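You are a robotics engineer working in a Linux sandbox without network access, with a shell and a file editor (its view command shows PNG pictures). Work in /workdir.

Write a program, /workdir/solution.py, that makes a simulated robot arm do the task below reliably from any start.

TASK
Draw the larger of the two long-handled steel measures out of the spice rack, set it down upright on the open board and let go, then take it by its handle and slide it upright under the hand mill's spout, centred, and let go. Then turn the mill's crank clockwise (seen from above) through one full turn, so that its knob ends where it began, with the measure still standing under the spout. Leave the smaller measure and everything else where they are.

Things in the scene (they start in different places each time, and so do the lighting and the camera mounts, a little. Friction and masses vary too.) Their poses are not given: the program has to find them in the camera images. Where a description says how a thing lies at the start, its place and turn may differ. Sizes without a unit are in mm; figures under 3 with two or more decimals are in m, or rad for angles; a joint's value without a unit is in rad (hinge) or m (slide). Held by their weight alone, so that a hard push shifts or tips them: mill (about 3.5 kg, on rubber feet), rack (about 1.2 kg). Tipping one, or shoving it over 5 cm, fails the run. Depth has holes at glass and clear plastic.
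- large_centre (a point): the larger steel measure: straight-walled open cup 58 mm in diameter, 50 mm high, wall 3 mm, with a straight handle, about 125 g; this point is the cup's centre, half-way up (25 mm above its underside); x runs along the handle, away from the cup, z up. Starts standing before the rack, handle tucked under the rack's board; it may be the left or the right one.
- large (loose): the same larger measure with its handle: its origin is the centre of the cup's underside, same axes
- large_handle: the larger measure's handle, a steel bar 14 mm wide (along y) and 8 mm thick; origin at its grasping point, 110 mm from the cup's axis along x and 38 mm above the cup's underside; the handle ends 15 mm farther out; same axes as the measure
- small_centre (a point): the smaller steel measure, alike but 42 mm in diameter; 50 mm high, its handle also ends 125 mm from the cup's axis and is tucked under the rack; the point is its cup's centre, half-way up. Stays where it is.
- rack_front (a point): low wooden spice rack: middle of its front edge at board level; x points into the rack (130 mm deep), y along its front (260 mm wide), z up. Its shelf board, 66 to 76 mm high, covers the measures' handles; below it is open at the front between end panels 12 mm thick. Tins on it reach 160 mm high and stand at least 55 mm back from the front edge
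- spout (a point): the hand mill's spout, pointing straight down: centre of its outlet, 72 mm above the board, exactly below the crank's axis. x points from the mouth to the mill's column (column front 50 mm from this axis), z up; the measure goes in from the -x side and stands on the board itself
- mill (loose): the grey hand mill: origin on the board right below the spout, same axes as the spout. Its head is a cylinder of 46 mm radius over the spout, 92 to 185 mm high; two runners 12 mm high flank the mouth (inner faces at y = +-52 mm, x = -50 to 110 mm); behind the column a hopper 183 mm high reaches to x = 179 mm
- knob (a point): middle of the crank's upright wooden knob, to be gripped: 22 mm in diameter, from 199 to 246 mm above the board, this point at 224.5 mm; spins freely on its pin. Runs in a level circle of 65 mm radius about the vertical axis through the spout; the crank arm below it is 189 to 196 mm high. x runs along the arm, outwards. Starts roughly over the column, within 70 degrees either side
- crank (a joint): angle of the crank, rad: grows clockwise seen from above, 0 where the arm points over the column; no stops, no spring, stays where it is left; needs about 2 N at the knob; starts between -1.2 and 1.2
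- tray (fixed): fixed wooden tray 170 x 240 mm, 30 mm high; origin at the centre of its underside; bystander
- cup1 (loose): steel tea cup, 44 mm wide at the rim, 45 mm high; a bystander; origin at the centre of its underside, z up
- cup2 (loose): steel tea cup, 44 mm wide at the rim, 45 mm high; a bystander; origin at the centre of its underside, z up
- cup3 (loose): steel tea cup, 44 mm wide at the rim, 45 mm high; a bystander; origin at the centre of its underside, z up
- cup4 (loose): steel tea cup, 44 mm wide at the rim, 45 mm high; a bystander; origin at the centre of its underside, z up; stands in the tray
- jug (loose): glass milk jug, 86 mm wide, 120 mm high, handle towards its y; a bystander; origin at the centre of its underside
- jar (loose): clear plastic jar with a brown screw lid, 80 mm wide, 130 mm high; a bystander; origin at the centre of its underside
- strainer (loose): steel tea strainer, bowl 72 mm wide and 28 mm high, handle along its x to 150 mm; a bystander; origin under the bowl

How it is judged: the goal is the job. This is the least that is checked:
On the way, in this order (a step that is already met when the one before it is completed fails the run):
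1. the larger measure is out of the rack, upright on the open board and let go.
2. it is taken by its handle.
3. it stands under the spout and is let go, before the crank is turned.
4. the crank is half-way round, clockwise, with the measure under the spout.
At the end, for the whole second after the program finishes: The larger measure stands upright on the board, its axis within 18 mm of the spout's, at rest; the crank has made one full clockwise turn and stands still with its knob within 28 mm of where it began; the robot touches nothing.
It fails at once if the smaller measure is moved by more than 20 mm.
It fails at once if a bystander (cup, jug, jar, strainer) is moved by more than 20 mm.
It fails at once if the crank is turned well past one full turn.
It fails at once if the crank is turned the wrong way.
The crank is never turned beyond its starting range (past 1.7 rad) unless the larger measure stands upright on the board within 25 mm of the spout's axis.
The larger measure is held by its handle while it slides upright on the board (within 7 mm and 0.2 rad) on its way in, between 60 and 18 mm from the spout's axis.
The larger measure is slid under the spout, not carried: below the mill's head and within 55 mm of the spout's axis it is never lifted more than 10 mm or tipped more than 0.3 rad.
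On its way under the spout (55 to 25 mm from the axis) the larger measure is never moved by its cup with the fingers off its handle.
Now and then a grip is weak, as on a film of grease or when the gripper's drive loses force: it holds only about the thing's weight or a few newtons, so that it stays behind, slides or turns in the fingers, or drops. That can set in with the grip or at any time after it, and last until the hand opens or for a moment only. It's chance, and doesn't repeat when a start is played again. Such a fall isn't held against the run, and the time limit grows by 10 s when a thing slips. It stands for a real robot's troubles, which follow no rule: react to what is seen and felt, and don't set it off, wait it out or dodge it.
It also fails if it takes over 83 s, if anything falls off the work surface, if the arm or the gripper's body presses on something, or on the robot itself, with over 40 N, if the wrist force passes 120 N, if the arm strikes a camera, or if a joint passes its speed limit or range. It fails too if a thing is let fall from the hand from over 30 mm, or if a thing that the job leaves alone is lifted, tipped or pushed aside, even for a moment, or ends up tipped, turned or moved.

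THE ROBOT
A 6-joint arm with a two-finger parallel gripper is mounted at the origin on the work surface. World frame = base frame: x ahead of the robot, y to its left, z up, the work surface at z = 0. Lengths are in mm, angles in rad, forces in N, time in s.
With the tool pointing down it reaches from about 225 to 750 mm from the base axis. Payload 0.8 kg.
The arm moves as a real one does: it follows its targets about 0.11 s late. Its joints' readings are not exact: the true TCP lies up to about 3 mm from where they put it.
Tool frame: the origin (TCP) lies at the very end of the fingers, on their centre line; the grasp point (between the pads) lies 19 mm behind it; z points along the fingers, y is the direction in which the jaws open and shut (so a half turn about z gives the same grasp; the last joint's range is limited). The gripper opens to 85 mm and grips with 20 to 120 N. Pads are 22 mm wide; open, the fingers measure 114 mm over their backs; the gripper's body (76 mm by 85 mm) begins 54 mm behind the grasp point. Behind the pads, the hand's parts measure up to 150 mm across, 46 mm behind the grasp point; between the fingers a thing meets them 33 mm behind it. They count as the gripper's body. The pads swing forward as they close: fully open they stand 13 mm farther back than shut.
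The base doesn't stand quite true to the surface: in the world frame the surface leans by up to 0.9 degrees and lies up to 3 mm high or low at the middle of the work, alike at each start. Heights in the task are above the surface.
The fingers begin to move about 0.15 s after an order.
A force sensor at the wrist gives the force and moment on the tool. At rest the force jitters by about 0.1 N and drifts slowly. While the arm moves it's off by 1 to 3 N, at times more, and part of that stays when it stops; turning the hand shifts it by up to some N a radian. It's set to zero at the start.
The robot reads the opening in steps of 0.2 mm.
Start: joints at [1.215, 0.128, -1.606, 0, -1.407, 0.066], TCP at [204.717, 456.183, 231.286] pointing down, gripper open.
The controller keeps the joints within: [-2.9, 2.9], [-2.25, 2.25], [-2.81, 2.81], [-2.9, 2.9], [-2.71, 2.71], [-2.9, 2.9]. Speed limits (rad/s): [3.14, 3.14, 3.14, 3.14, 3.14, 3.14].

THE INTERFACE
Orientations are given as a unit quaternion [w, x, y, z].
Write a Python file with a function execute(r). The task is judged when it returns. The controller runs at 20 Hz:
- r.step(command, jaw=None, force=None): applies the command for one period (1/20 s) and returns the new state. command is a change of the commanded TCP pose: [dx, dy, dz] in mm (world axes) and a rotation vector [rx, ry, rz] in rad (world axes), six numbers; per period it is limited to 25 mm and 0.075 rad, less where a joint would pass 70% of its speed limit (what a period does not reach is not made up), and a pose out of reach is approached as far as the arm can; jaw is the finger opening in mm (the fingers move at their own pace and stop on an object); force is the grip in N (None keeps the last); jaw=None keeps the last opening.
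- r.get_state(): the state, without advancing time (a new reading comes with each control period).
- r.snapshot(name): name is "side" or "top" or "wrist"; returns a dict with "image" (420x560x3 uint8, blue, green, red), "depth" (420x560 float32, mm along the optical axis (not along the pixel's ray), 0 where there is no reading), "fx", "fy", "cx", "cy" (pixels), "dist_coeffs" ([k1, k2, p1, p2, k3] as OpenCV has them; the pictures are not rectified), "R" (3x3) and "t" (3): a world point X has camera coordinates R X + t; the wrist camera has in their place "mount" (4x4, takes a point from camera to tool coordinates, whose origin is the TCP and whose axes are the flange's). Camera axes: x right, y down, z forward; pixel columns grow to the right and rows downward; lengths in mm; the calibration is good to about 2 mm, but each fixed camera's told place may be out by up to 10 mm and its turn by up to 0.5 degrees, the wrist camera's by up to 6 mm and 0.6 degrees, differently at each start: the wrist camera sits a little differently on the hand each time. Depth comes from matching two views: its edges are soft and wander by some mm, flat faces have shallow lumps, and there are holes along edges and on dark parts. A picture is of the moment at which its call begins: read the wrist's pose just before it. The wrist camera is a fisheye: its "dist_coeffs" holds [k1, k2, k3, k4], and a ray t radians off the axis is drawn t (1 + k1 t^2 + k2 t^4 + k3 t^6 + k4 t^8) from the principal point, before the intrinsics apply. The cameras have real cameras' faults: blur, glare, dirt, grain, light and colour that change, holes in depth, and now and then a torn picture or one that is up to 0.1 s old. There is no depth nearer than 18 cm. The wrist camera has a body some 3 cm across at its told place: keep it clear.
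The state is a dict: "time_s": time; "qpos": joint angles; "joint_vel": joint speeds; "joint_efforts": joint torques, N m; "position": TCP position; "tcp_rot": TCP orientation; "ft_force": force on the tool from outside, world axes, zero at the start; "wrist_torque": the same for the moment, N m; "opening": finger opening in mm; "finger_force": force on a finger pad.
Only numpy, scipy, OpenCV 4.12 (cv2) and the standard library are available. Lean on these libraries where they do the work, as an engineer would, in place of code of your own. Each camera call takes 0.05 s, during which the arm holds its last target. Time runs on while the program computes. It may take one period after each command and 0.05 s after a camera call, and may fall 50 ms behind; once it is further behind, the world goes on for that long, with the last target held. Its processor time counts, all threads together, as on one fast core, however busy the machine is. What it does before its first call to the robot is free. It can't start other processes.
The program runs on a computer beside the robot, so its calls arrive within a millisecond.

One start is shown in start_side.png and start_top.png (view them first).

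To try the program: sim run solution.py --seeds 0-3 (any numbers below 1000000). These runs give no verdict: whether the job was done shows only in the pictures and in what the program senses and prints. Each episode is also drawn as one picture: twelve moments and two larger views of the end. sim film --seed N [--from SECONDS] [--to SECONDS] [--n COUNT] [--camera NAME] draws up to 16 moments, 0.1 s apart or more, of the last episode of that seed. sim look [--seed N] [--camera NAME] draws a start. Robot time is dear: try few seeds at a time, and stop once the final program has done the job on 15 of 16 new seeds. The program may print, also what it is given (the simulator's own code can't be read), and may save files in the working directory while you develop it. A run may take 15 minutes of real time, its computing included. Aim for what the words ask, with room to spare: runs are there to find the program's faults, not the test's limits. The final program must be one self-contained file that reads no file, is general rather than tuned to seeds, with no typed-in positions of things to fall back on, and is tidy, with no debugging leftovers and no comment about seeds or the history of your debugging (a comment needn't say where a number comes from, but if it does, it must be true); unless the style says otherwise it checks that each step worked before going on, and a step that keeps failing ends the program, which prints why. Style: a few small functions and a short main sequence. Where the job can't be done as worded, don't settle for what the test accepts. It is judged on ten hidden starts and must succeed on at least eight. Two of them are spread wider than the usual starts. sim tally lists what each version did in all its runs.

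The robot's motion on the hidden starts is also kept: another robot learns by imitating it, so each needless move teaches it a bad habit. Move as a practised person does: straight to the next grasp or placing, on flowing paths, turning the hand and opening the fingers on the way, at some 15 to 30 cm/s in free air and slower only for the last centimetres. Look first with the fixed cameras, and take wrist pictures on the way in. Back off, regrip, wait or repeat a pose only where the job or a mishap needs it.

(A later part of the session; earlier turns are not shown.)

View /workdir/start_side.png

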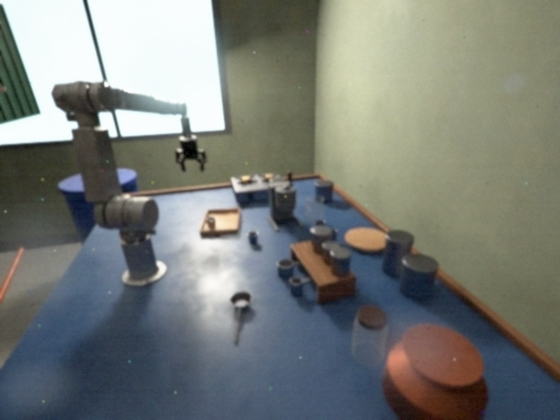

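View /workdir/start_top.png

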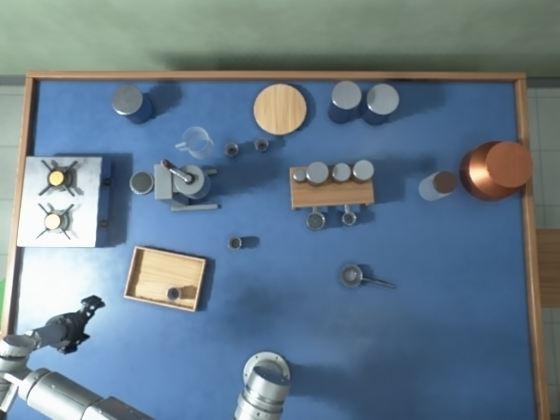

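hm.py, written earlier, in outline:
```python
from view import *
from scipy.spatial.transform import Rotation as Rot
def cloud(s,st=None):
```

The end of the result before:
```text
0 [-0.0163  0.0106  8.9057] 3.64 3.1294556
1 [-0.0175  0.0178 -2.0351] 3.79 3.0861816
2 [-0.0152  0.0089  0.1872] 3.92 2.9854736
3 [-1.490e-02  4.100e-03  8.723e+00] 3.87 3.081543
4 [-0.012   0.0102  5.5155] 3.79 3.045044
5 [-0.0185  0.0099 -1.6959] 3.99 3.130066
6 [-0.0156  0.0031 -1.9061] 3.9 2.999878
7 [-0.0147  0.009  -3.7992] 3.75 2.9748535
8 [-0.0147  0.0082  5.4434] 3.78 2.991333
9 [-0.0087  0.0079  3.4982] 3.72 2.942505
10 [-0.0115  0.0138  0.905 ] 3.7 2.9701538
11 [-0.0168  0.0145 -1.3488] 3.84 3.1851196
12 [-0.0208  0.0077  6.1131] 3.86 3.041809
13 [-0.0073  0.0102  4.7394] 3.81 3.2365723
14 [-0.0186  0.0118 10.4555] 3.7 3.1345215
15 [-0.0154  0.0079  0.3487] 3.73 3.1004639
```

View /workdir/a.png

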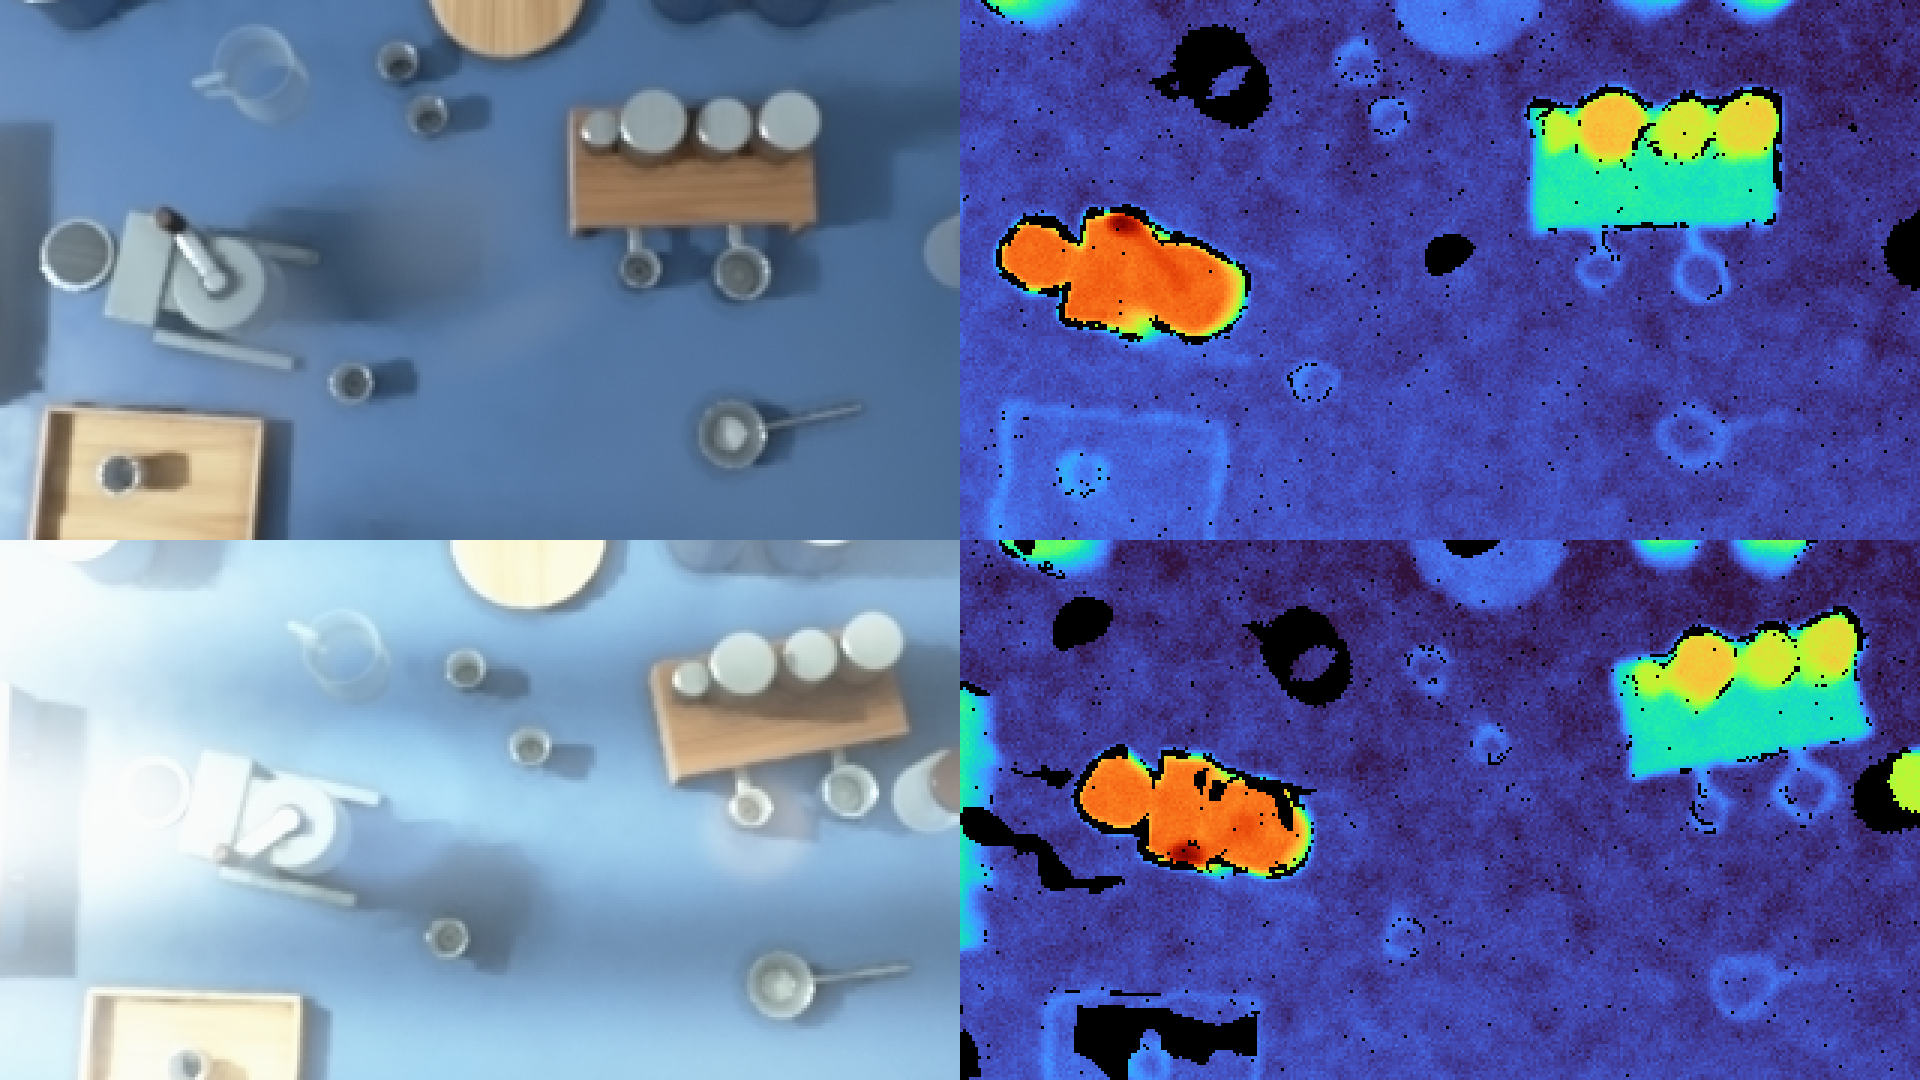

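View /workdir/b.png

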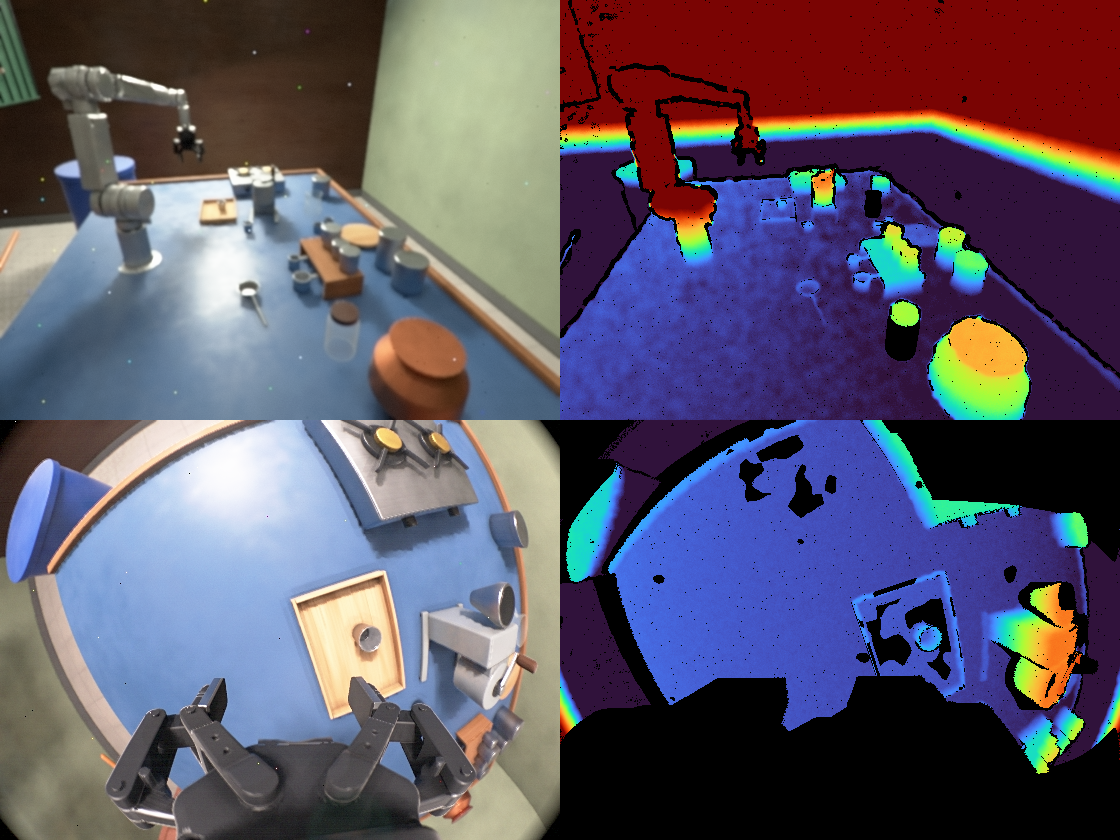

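```bash
cd /workdir; cat > t1.py <<'E'
from hm import *
import warnings; warnings.simplefilter('ignore')
from scipy import ndimage as ndi
C=4.;X0,Y0,NX,NY=200,-520,150,260
def plane(Q):
    Q=Q[(Q[:,0]>150)&(Q[:,0]<750)&(abs(Q[:,1])<450)&(abs(Q[:,2])<25)];m=np.ones(len(Q),bool)
    A=np.c_[Q[:,:2],np.ones(len(Q))]
    for i in range(5):
        c=np.linalg.lstsq(A[m],Q[m,2],rcond=None)[0];e=Q[:,2]-A@c;m=abs(e)<2.5*e[m].std()
    return c
def ortho(d):
    P=np.concatenate([cloud(d[n]).reshape(-1,3) for n in('top','top2','top3')]);P=P[~np.isnan(P[:,0])]
    c=plane(P);z=P[:,2]-P[:,:2]@c[:2]-c[2]
    i=np.round((P[:,0]-X0)/C).astype(int);j=np.round((P[:,1]-Y0)/C).astype(int);m=(i>=0)&(i<NX)&(j>=0)&(j<NY)
    k=i[m]*NY+j[m];H=(np.bincount(k,z[m],NX*NY)/np.bincount(k,minlength=NX*NY)).reshape(NX,NY)
    return H,c
if __name__=='__main__':
    ims=[cv2.resize(col(ortho(load(k))[0],-10,70)[::-1,::-1],None,fx=2,fy=2,interpolation=0) for k in range(16)]
    cv2.imwrite('a.png',np.vstack([np.hstack(ims[i*4:i*4+4]) for i in range(4)]))
    for k in range(16):
        d=load(k);P=cloud(d['wrist'],d['state']).reshape(-1,3);P=P[~np.isnan(P[:,0])]
        Q=P[(abs(P[:,2])<20)&(np.hypot(P[:,0]-200,P[:,1]-450)<350)];m=np.ones(len(Q),bool);A=np.c_[Q[:,:2]-[250,450],np.ones(len(Q))]
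        for i in range(6):
            c=np.linalg.lstsq(A[m],Q[m,2],rcond=None)[0];e=Q[:,2]-A@c;m=abs(e)<2.5*e[m].std()
        print(k,c.round(4),e[m].std().round(2),np.round(d['wrist']['mount'][:3,3],2))
    ims=[load(k)['wrist']['image'] for k in range(12)]
    cv2.imwrite('b.png',np.vstack([np.hstack(ims[i*4:i*4+4]) for i in range(3)]))
E
python3 t1.py
```

View /workdir/a.png

View /workdir/b.png

```text
0 [-2.13000e-02  8.80000e-03  1.03091e+01] 0.89 [  69.22   -3.95 -142.09]
1 [-1.6000e-02  5.7000e-03  7.7548e+00] 0.89 [  69.22   -3.95 -142.09]
2 [-0.0118  0.0073  6.4236] 0.9 [  69.21   -3.95 -142.09]
3 [-1.8100e-02  6.4000e-03  9.1643e+00] 0.9 [  69.22   -3.95 -142.09]
4 [-8.100e-03  5.600e-03  6.946e+00] 0.91 [  69.21   -3.95 -142.09]
5 [-0.0161  0.0051  4.4258] 0.91 [  69.22   -3.95 -142.09]
6 [-1.66000e-02  5.40000e-03  1.43581e+01] 0.87 [  69.22   -3.95 -142.09]
7 [-7.80000e-03  2.10000e-03  1.33008e+01] 0.99 [  69.22   -3.95 -142.09]
8 [-8.5000e-03  1.2200e-02  9.6854e+00] 0.9 [  69.21   -3.95 -142.09]
9 [-1.350e-02  7.000e-04  1.027e+01] 0.91 [  69.22   -3.95 -142.09]
10 [-1.77000e-02  7.90000e-03  1.02086e+01] 0.9 [  69.22   -3.95 -142.09]
11 [-0.017   0.0073  5.7184] 1.05 [  69.21   -3.95 -142.09]
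12 [-5.7000e-03  2.2000e-03  6.6419e+00] 0.91 [  69.22   -3.95 -142.09]
13 [-6.00000e-03  1.04000e-02  1.24187e+01] 0.9 [  69.21   -3.95 -142.09]
14 [-2.01000e-02  2.00000e-04  1.08464e+01] 0.9 [  69.22   -3.95 -142.09]
15 [-0.016   0.0107 10.3866] 0.9 [  69.21   -3.95 -142.09]
```

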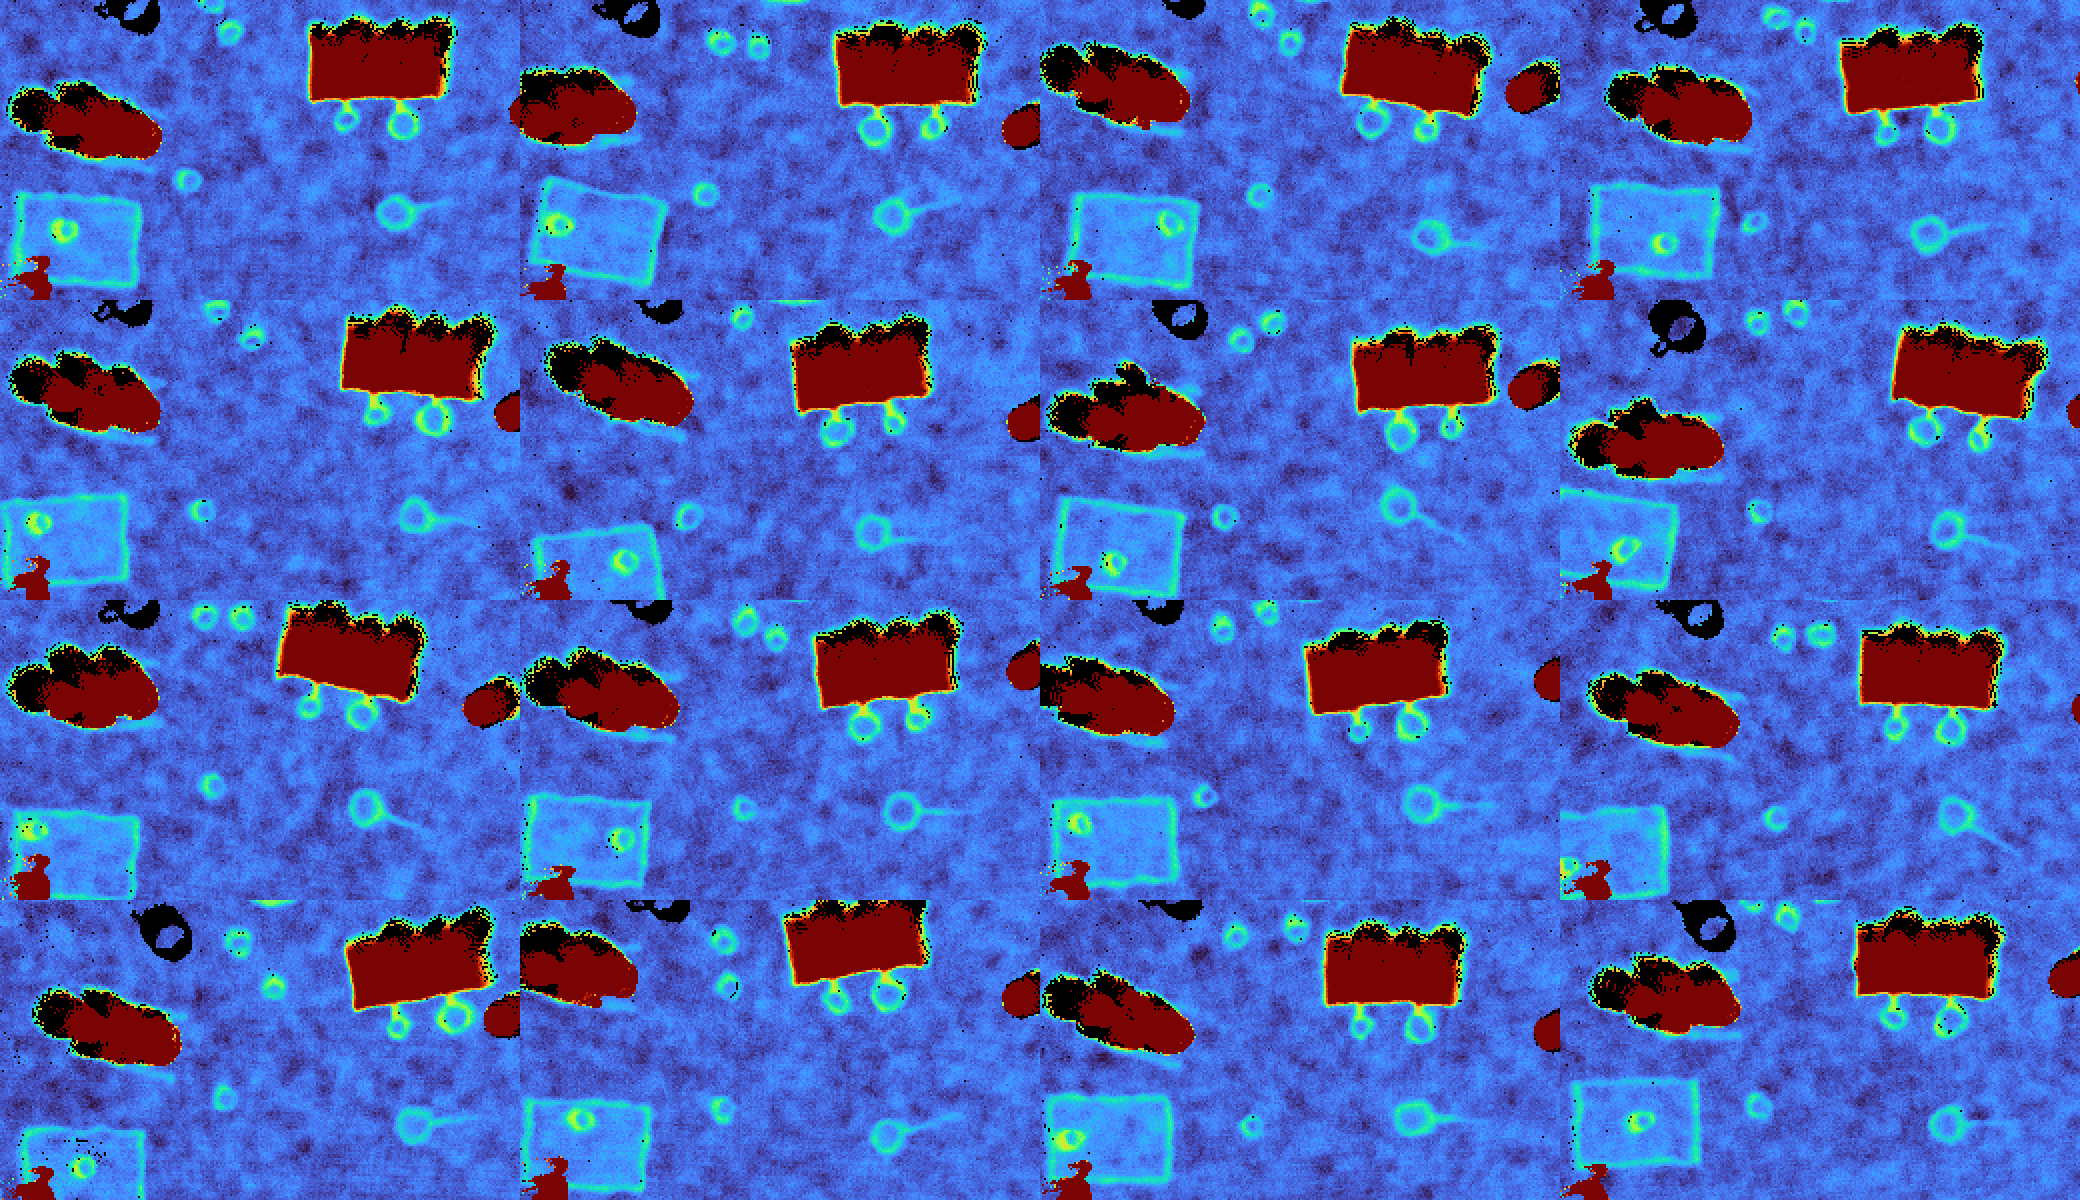

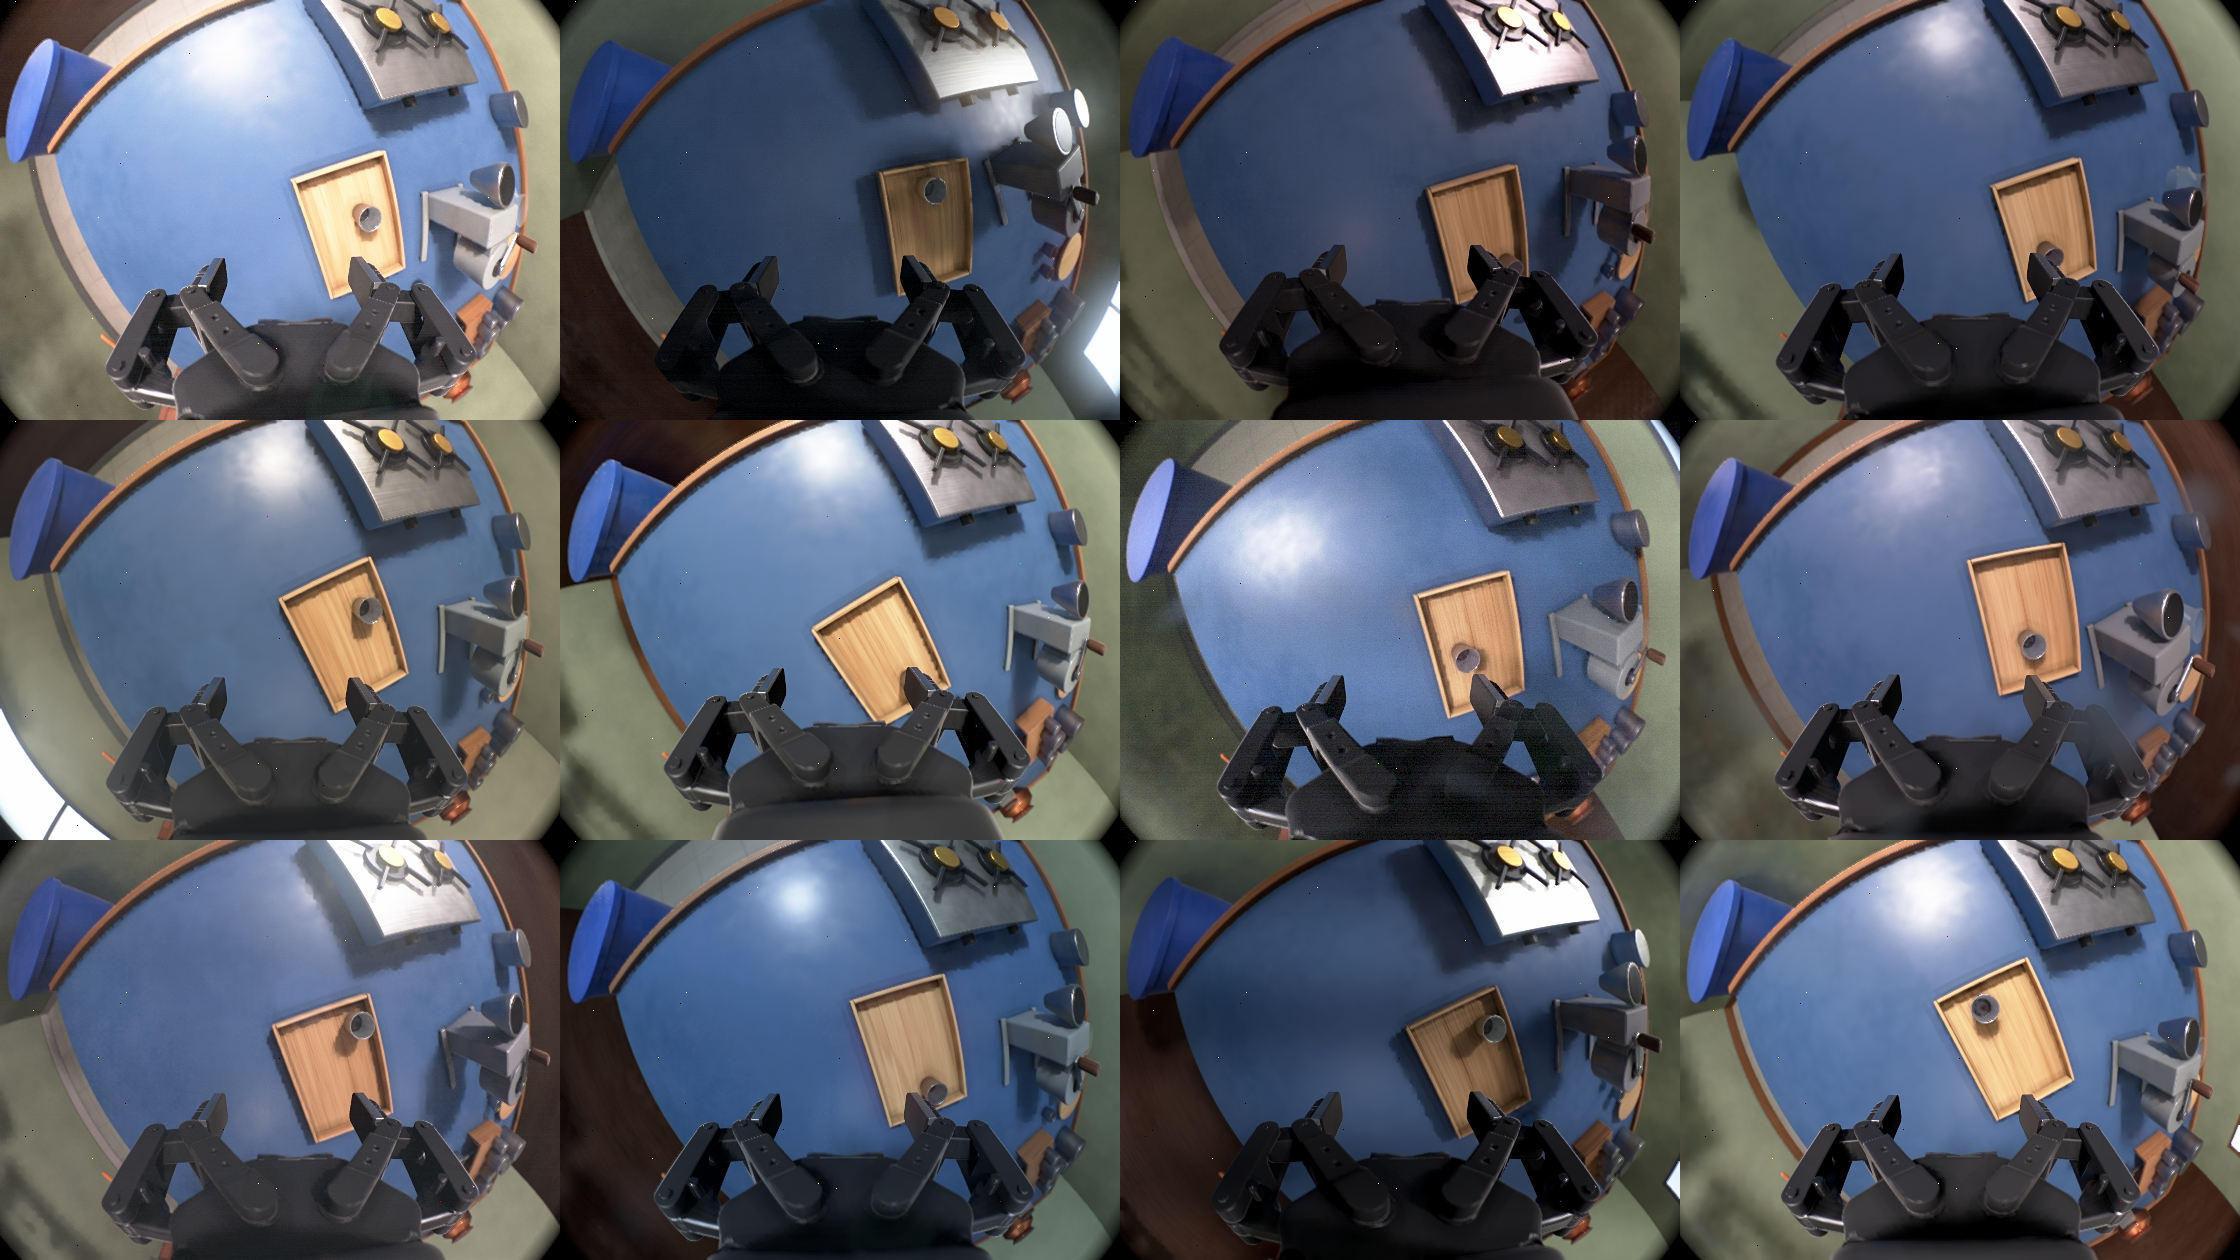

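```bash
cd /workdir; cat > t2.py <<'E'
from t1 import *
import time
C=4.;X0,Y0,NX,NY=100,-620,200,310
def pts(d):
    P=np.concatenate([cloud(d[n]).reshape(-1,3) for n in('top','top2','top3')]);P=P[~np.isnan(P[:,0])]
    c=plane(P);P[:,2]-=P[:,:2]@c[:2]+c[2];return P
def grid(P,v):
    i=np.round((P[:,0]-X0)/C).astype(int);j=np.round((P[:,1]-Y0)/C).astype(int);m=(i>=0)&(i<NX)&(j>=0)&(j<NY)
    k=i[m]*NY+j[m];f=lambda w:cv2.GaussianBlur(np.bincount(k,w,NX*NY).reshape(NX,NY).astype(np.float32),(0,0),.6)
    return f(v[m]*1.)/(f(None)+1e-3)
def match(img,shape,half,yaws):
    g=np.arange(-half,half+1,C);a,b=np.meshgrid(g,g,indexing='ij');best=[]
    n=len(g)//2;img=np.pad(img,n)
    for t in yaws:
        T=shape(a*np.cos(t)+b*np.sin(t),-a*np.sin(t)+b*np.cos(t)).astype(np.float32)
        s=cv2.matchTemplate(img,T,cv2.TM_CCOEFF_NORMED);_,v,_,(j,i)=cv2.minMaxLoc(s);best.append((v,X0+i*C,Y0+j*C,t))
    return max(best)
mill=lambda x,y:(np.hypot(x,y)<46)|((x>40)&(x<110)&(abs(y)<50))|(np.hypot(x-143,y)<36)
rack=lambda x,y:(x>0)&(x<130)&(abs(y)<130)
def loc(P,p):
    c,s=np.cos(p[2]),np.sin(p[2]);q=P[:,:2]-p[:2];return np.c_[q@[c,s],q@[-s,c],P[:,2]]
if __name__=='__main__':
  A=[];B=[];out=[]
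  for k in range(16):
    d=load(k);P=pts(d);t=time.time()
    m=match(grid(P,(P[:,2]>168)&(P[:,2]<260)),mill,200,np.radians(np.arange(40,140,2)))
    r=match(grid(P,(P[:,2]>55)&(P[:,2]<175)),rack,200,np.radians(np.arange(-40,40,2)))
    print(k,np.round(m,2),np.round(r,2),time.time()-t);out.append((m,r))
    A.append(loc(P,np.array(m[1:])));B.append(loc(P,np.array(r[1:])))
  ims=[]
  for Q,lo in((np.concatenate(A),0),(np.concatenate(B),0)):
    Q=Q[(abs(Q[:,0]-40)<200)&(abs(Q[:,1])<200)];i=((Q[:,0]+160)/2).astype(int);j=((Q[:,1]+200)/2).astype(int);k=i*200+j
    H=(np.bincount(k,Q[:,2],40000)/np.bincount(k,minlength=40000)).reshape(200,200)
    ims.append(cv2.resize(col(H,-10,220),None,fx=4,fy=4,interpolation=0))
  cv2.imwrite('a.png',np.hstack(ims))
  cv2.imwrite('b.png',np.vstack([cv2.resize(load(k)['wrist']['image'][230:340,160:420],None,fx=6,fy=6,interpolation=cv2.INTER_CUBIC) for k in (0,4)]))
E
python3 t2.py
```

View /workdir/a.png

View /workdir/b.png

```text
0 [  1.   776.    20.     1.22] [  1. 856. 112.   0.] 0.20298051834106445
1 [  1.   820.    20.     1.47] [ 1.00e+00  8.40e+02  1.36e+02 -3.80e-01] 0.20467615127563477
2 [  1.   352.    28.     2.09] [ 1.00e+00  8.88e+02  1.20e+02 -4.50e-01] 0.20044684410095215
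3 [  1.   844.   408.     1.61] [1.00e+00 8.56e+02 1.72e+02 3.00e-02] 0.2028801441192627
4 [  1.   872.    12.     1.33] [ 1.00e+00  3.96e+02 -6.00e+01  2.40e-01] 0.24310684204101562
5 [  1.   844.    -4.     2.37] [   1.    360.   -148.     -0.56] 0.2471165657043457
6 [   1.    872.   -392.      2.41] [ 1.00e+00  8.76e+02  1.44e+02 -4.50e-01] 0.2714722156524658
7 [  1.   720.   -16.     2.09] [ 1.00e+00  8.00e+02  1.48e+02 -7.00e-01] 0.2478957176208496
8 [  1.   352.    28.     0.84] [ 1.00e+00  3.88e+02 -5.60e+01 -3.80e-01] 0.35314178466796875
9 [  1.   368.    -8.     1.15] [   1.    388.   -452.      0.56] 0.3557431697845459
10 [  1.   880.   552.     2.16] [ 1.00e+00  3.80e+02 -4.12e+02 -3.50e-01] 0.33473873138427734
11 [  1.   816.    40.     1.71] [ 1.00e+00  8.76e+02  1.92e+02 -3.80e-01] 0.3540916442871094
12 [  1.   764.   -24.     2.34] [ 1.00e+00  8.24e+02  1.80e+02 -7.00e-02] 0.3566854000091553
13 [   1.    884.   -304.      1.82] [  1.   400.    84.    -0.56] 0.30857419967651367
14 [  1.   824.   128.     1.95] [ 1.00e+00  8.60e+02  1.88e+02 -5.90e-01] 0.3029601573944092
15 [  1.   880.   408.     2.27] [ 1.00e+00  8.96e+02  2.16e+02 -5.90e-01] 0.3733401298522949
```

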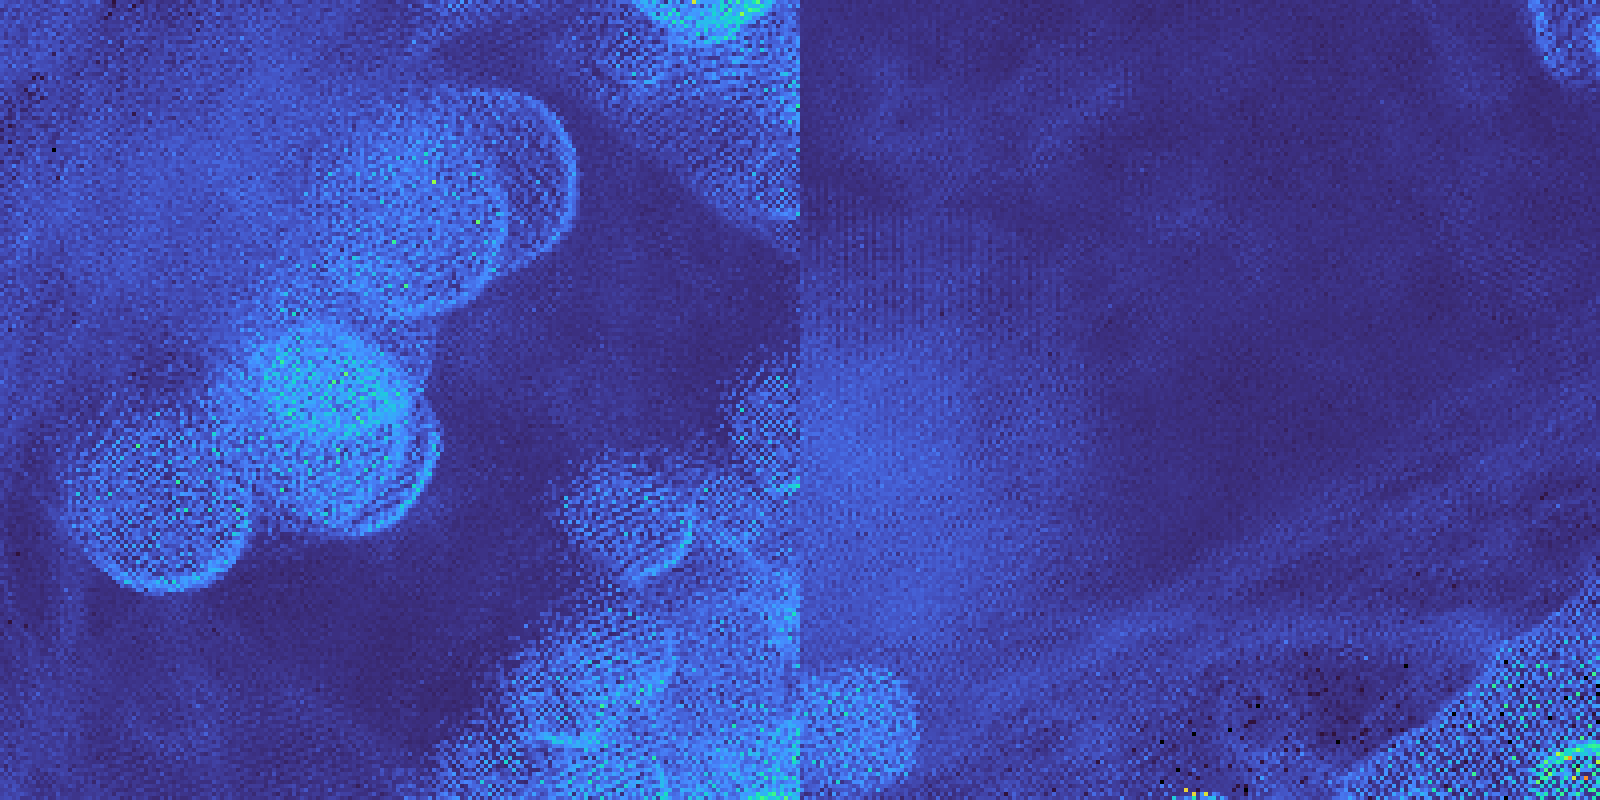

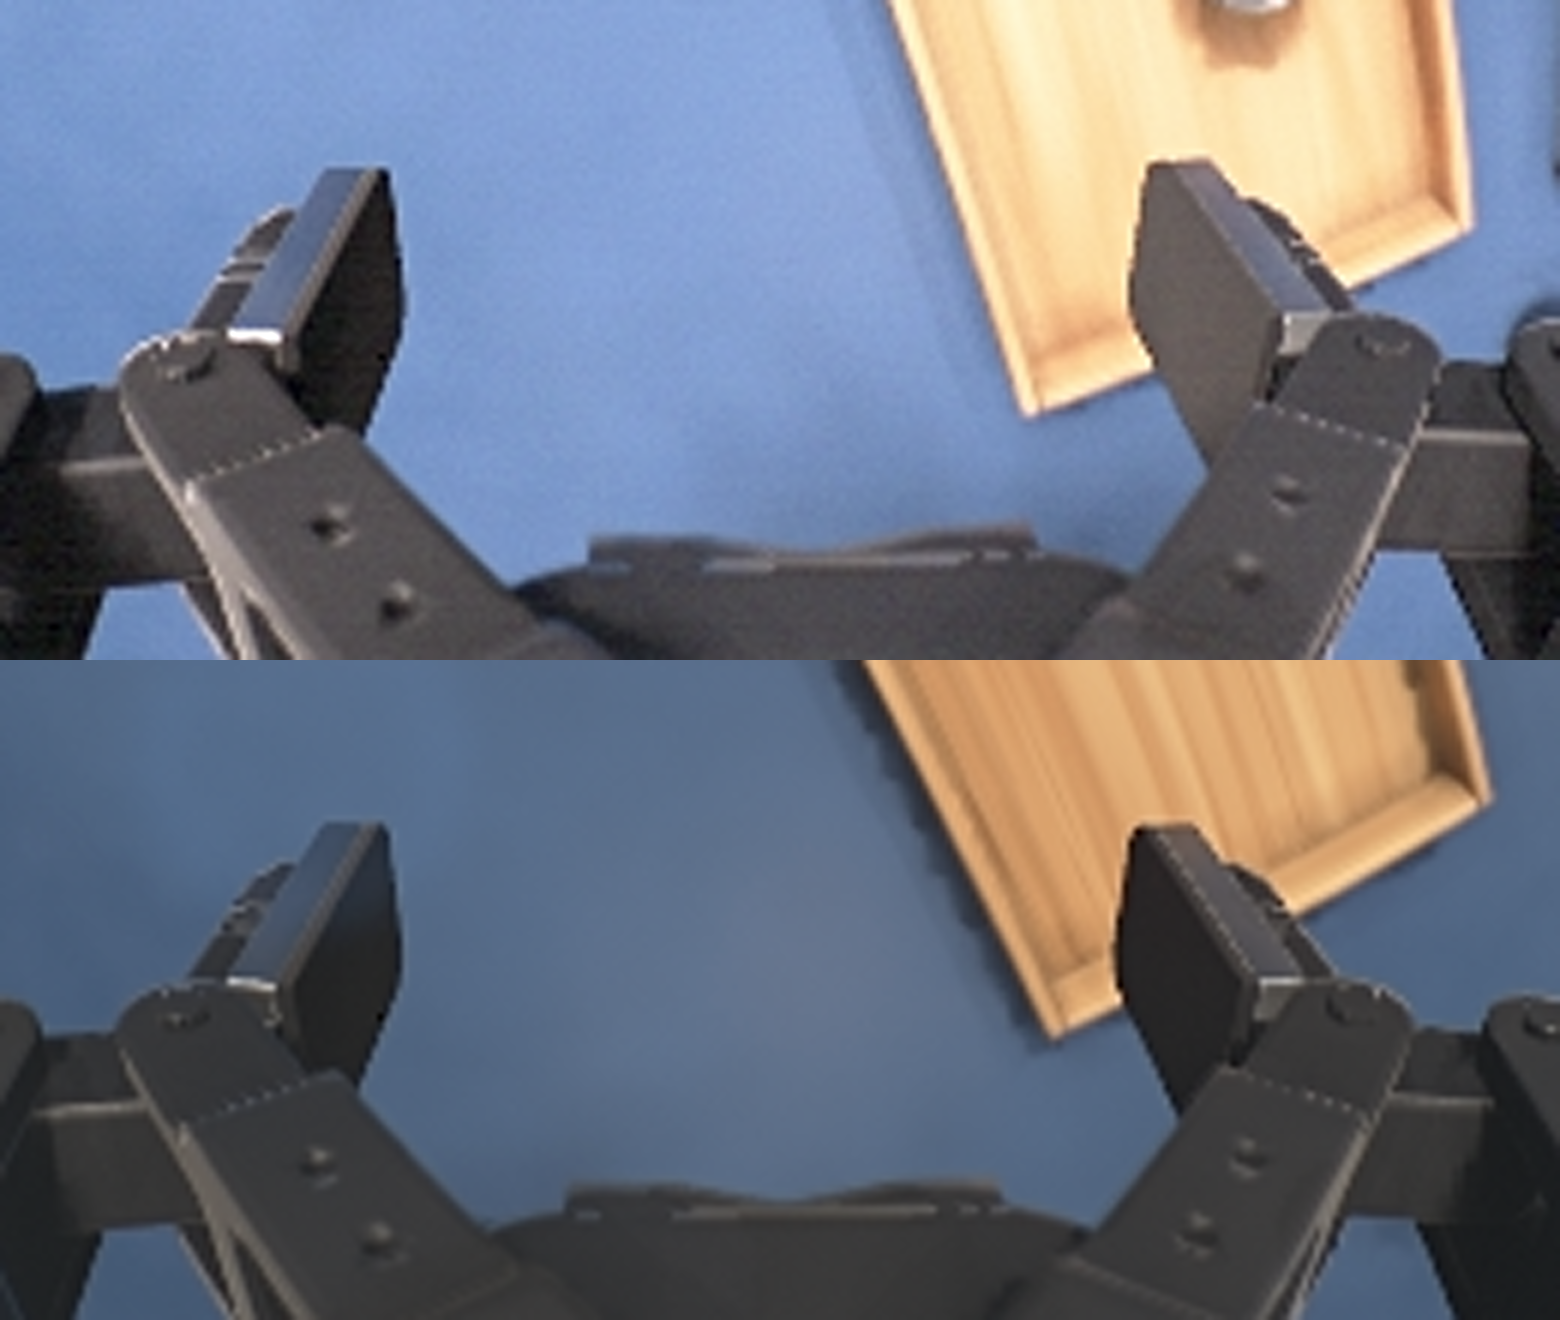

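```bash
cd /workdir; cat > t2.py <<'E'
from t1 import *
import time
C=4.;X0,Y0,NX,NY=100,-620,200,310
def pts(d):
    P=np.concatenate([cloud(d[n]).reshape(-1,3) for n in('top','top2','top3')]);P=P[~np.isnan(P[:,0])]
    c=plane(P);P[:,2]-=P[:,:2]@c[:2]+c[2];return P
def grid(P,v):
    i=np.round((P[:,0]-X0)/C).astype(int);j=np.round((P[:,1]-Y0)/C).astype(int);m=(i>=0)&(i<NX)&(j>=0)&(j<NY)
    k=i[m]*NY+j[m];f=lambda w:cv2.GaussianBlur(np.bincount(k,w,NX*NY).reshape(NX,NY).astype(np.float32),(0,0),.6)
    return f(v[m]*1.)/(f(None)+1e-3)
def match(img,shape,half,yaws):
    g=np.arange(-half,half+1,C);a,b=np.meshgrid(g,g,indexing='ij');best=[]
    for t in yaws:
        T=shape(a*np.cos(t)+b*np.sin(t),-a*np.sin(t)+b*np.cos(t)).astype(np.float32)
        T=(2*T-cv2.dilate(T,np.ones((9,9))))/T.sum()
        s=cv2.filter2D(img,-1,T,borderType=cv2.BORDER_CONSTANT);_,v,_,(j,i)=cv2.minMaxLoc(s);best.append((v,X0+i*C,Y0+j*C,t))
    return max(best)
mill=lambda x,y:(np.hypot(x,y)<46)|((x>40)&(x<110)&(abs(y)<50))|(np.hypot(x-143,y)<36)
rack=lambda x,y:(x>0)&(x<130)&(abs(y)<130)
def loc(P,p):
    c,s=np.cos(p[2]),np.sin(p[2]);q=P[:,:2]-p[:2];return np.c_[q@[c,s],q@[-s,c],P[:,2]]
if __name__=='__main__':
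  A=[];B=[];out=[]
  for k in range(16):
    d=load(k);P=pts(d);t=time.time()
    m=match(grid(P,(P[:,2]>168)&(P[:,2]<260)),mill,200,np.radians(np.arange(40,140,2)))
    r=match(grid(P,(P[:,2]>55)&(P[:,2]<175)),rack,200,np.radians(np.arange(-40,40,2)))
    print(k,np.round(m,2).tolist(),np.round(r,2).tolist(),time.time()-t);out.append((m,r))
    A.append(loc(P,np.array(m[1:])));B.append(loc(P,np.array(r[1:])))
  ims=[]
  for Q,lo in((np.concatenate(A),0),(np.concatenate(B),0)):
    Q=Q[(abs(Q[:,0]-40)<200)&(abs(Q[:,1])<200)];i=((Q[:,0]+160)/2).astype(int);j=((Q[:,1]+200)/2).astype(int);k=i*200+j
    H=(np.bincount(k,Q[:,2],40000)/np.bincount(k,minlength=40000)).reshape(200,200)
    ims.append(cv2.resize(col(H,-10,220),None,fx=4,fy=4,interpolation=0))
  cv2.imwrite('a.png',np.hstack(ims))
E
python3 t2.py
```

View /workdir/a.png

```text
0 [0.79, 528.0, 244.0, 1.4] [0.9, 604.0, -236.0, 0.03] 0.507232666015625
1 [0.8, 576.0, 336.0, 1.71] [0.9, 592.0, -252.0, 0.03] 0.4765357971191406
2 [0.78, 596.0, 268.0, 1.4] [0.9, 592.0, -216.0, -0.17] 0.3937413692474365
3 [0.81, 564.0, 180.0, 1.43] [0.92, 584.0, -188.0, 0.1] 0.4540400505065918
4 [0.82, 584.0, 248.0, 1.43] [0.87, 612.0, -300.0, -0.03] 0.5428049564361572
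5 [0.81, 596.0, 220.0, 1.33] [0.9, 592.0, -168.0, 0.14] 0.5456140041351318
6 [0.78, 552.0, 244.0, 1.57] [0.9, 588.0, -252.0, 0.07] 0.5392227172851562
7 [0.8, 508.0, 244.0, 1.64] [0.86, 580.0, -276.0, -0.14] 0.4362170696258545
8 [0.79, 612.0, 252.0, 1.71] [0.9, 624.0, -168.0, -0.21] 0.356884241104126
9 [0.81, 588.0, 252.0, 1.5] [0.89, 600.0, -220.0, 0.14] 0.4851193428039551
10 [0.81, 576.0, 300.0, 1.43] [0.92, 588.0, -160.0, 0.14] 0.419025182723999
11 [0.81, 552.0, 212.0, 1.36] [0.91, 588.0, -216.0, -0.03] 0.5388157367706299
12 [0.81, 512.0, 204.0, 1.36] [0.9, 604.0, -324.0, 0.17] 0.5301535129547119
13 [0.79, 648.0, 332.0, 1.5] [0.91, 652.0, -164.0, 0.17] 0.42958641052246094
14 [0.81, 536.0, 260.0, 1.29] [0.89, 588.0, -184.0, 0.0] 0.5283138751983643
15 [0.82, 588.0, 208.0, 1.54] [0.9, 608.0, -208.0, -0.03] 0.5071454048156738
```

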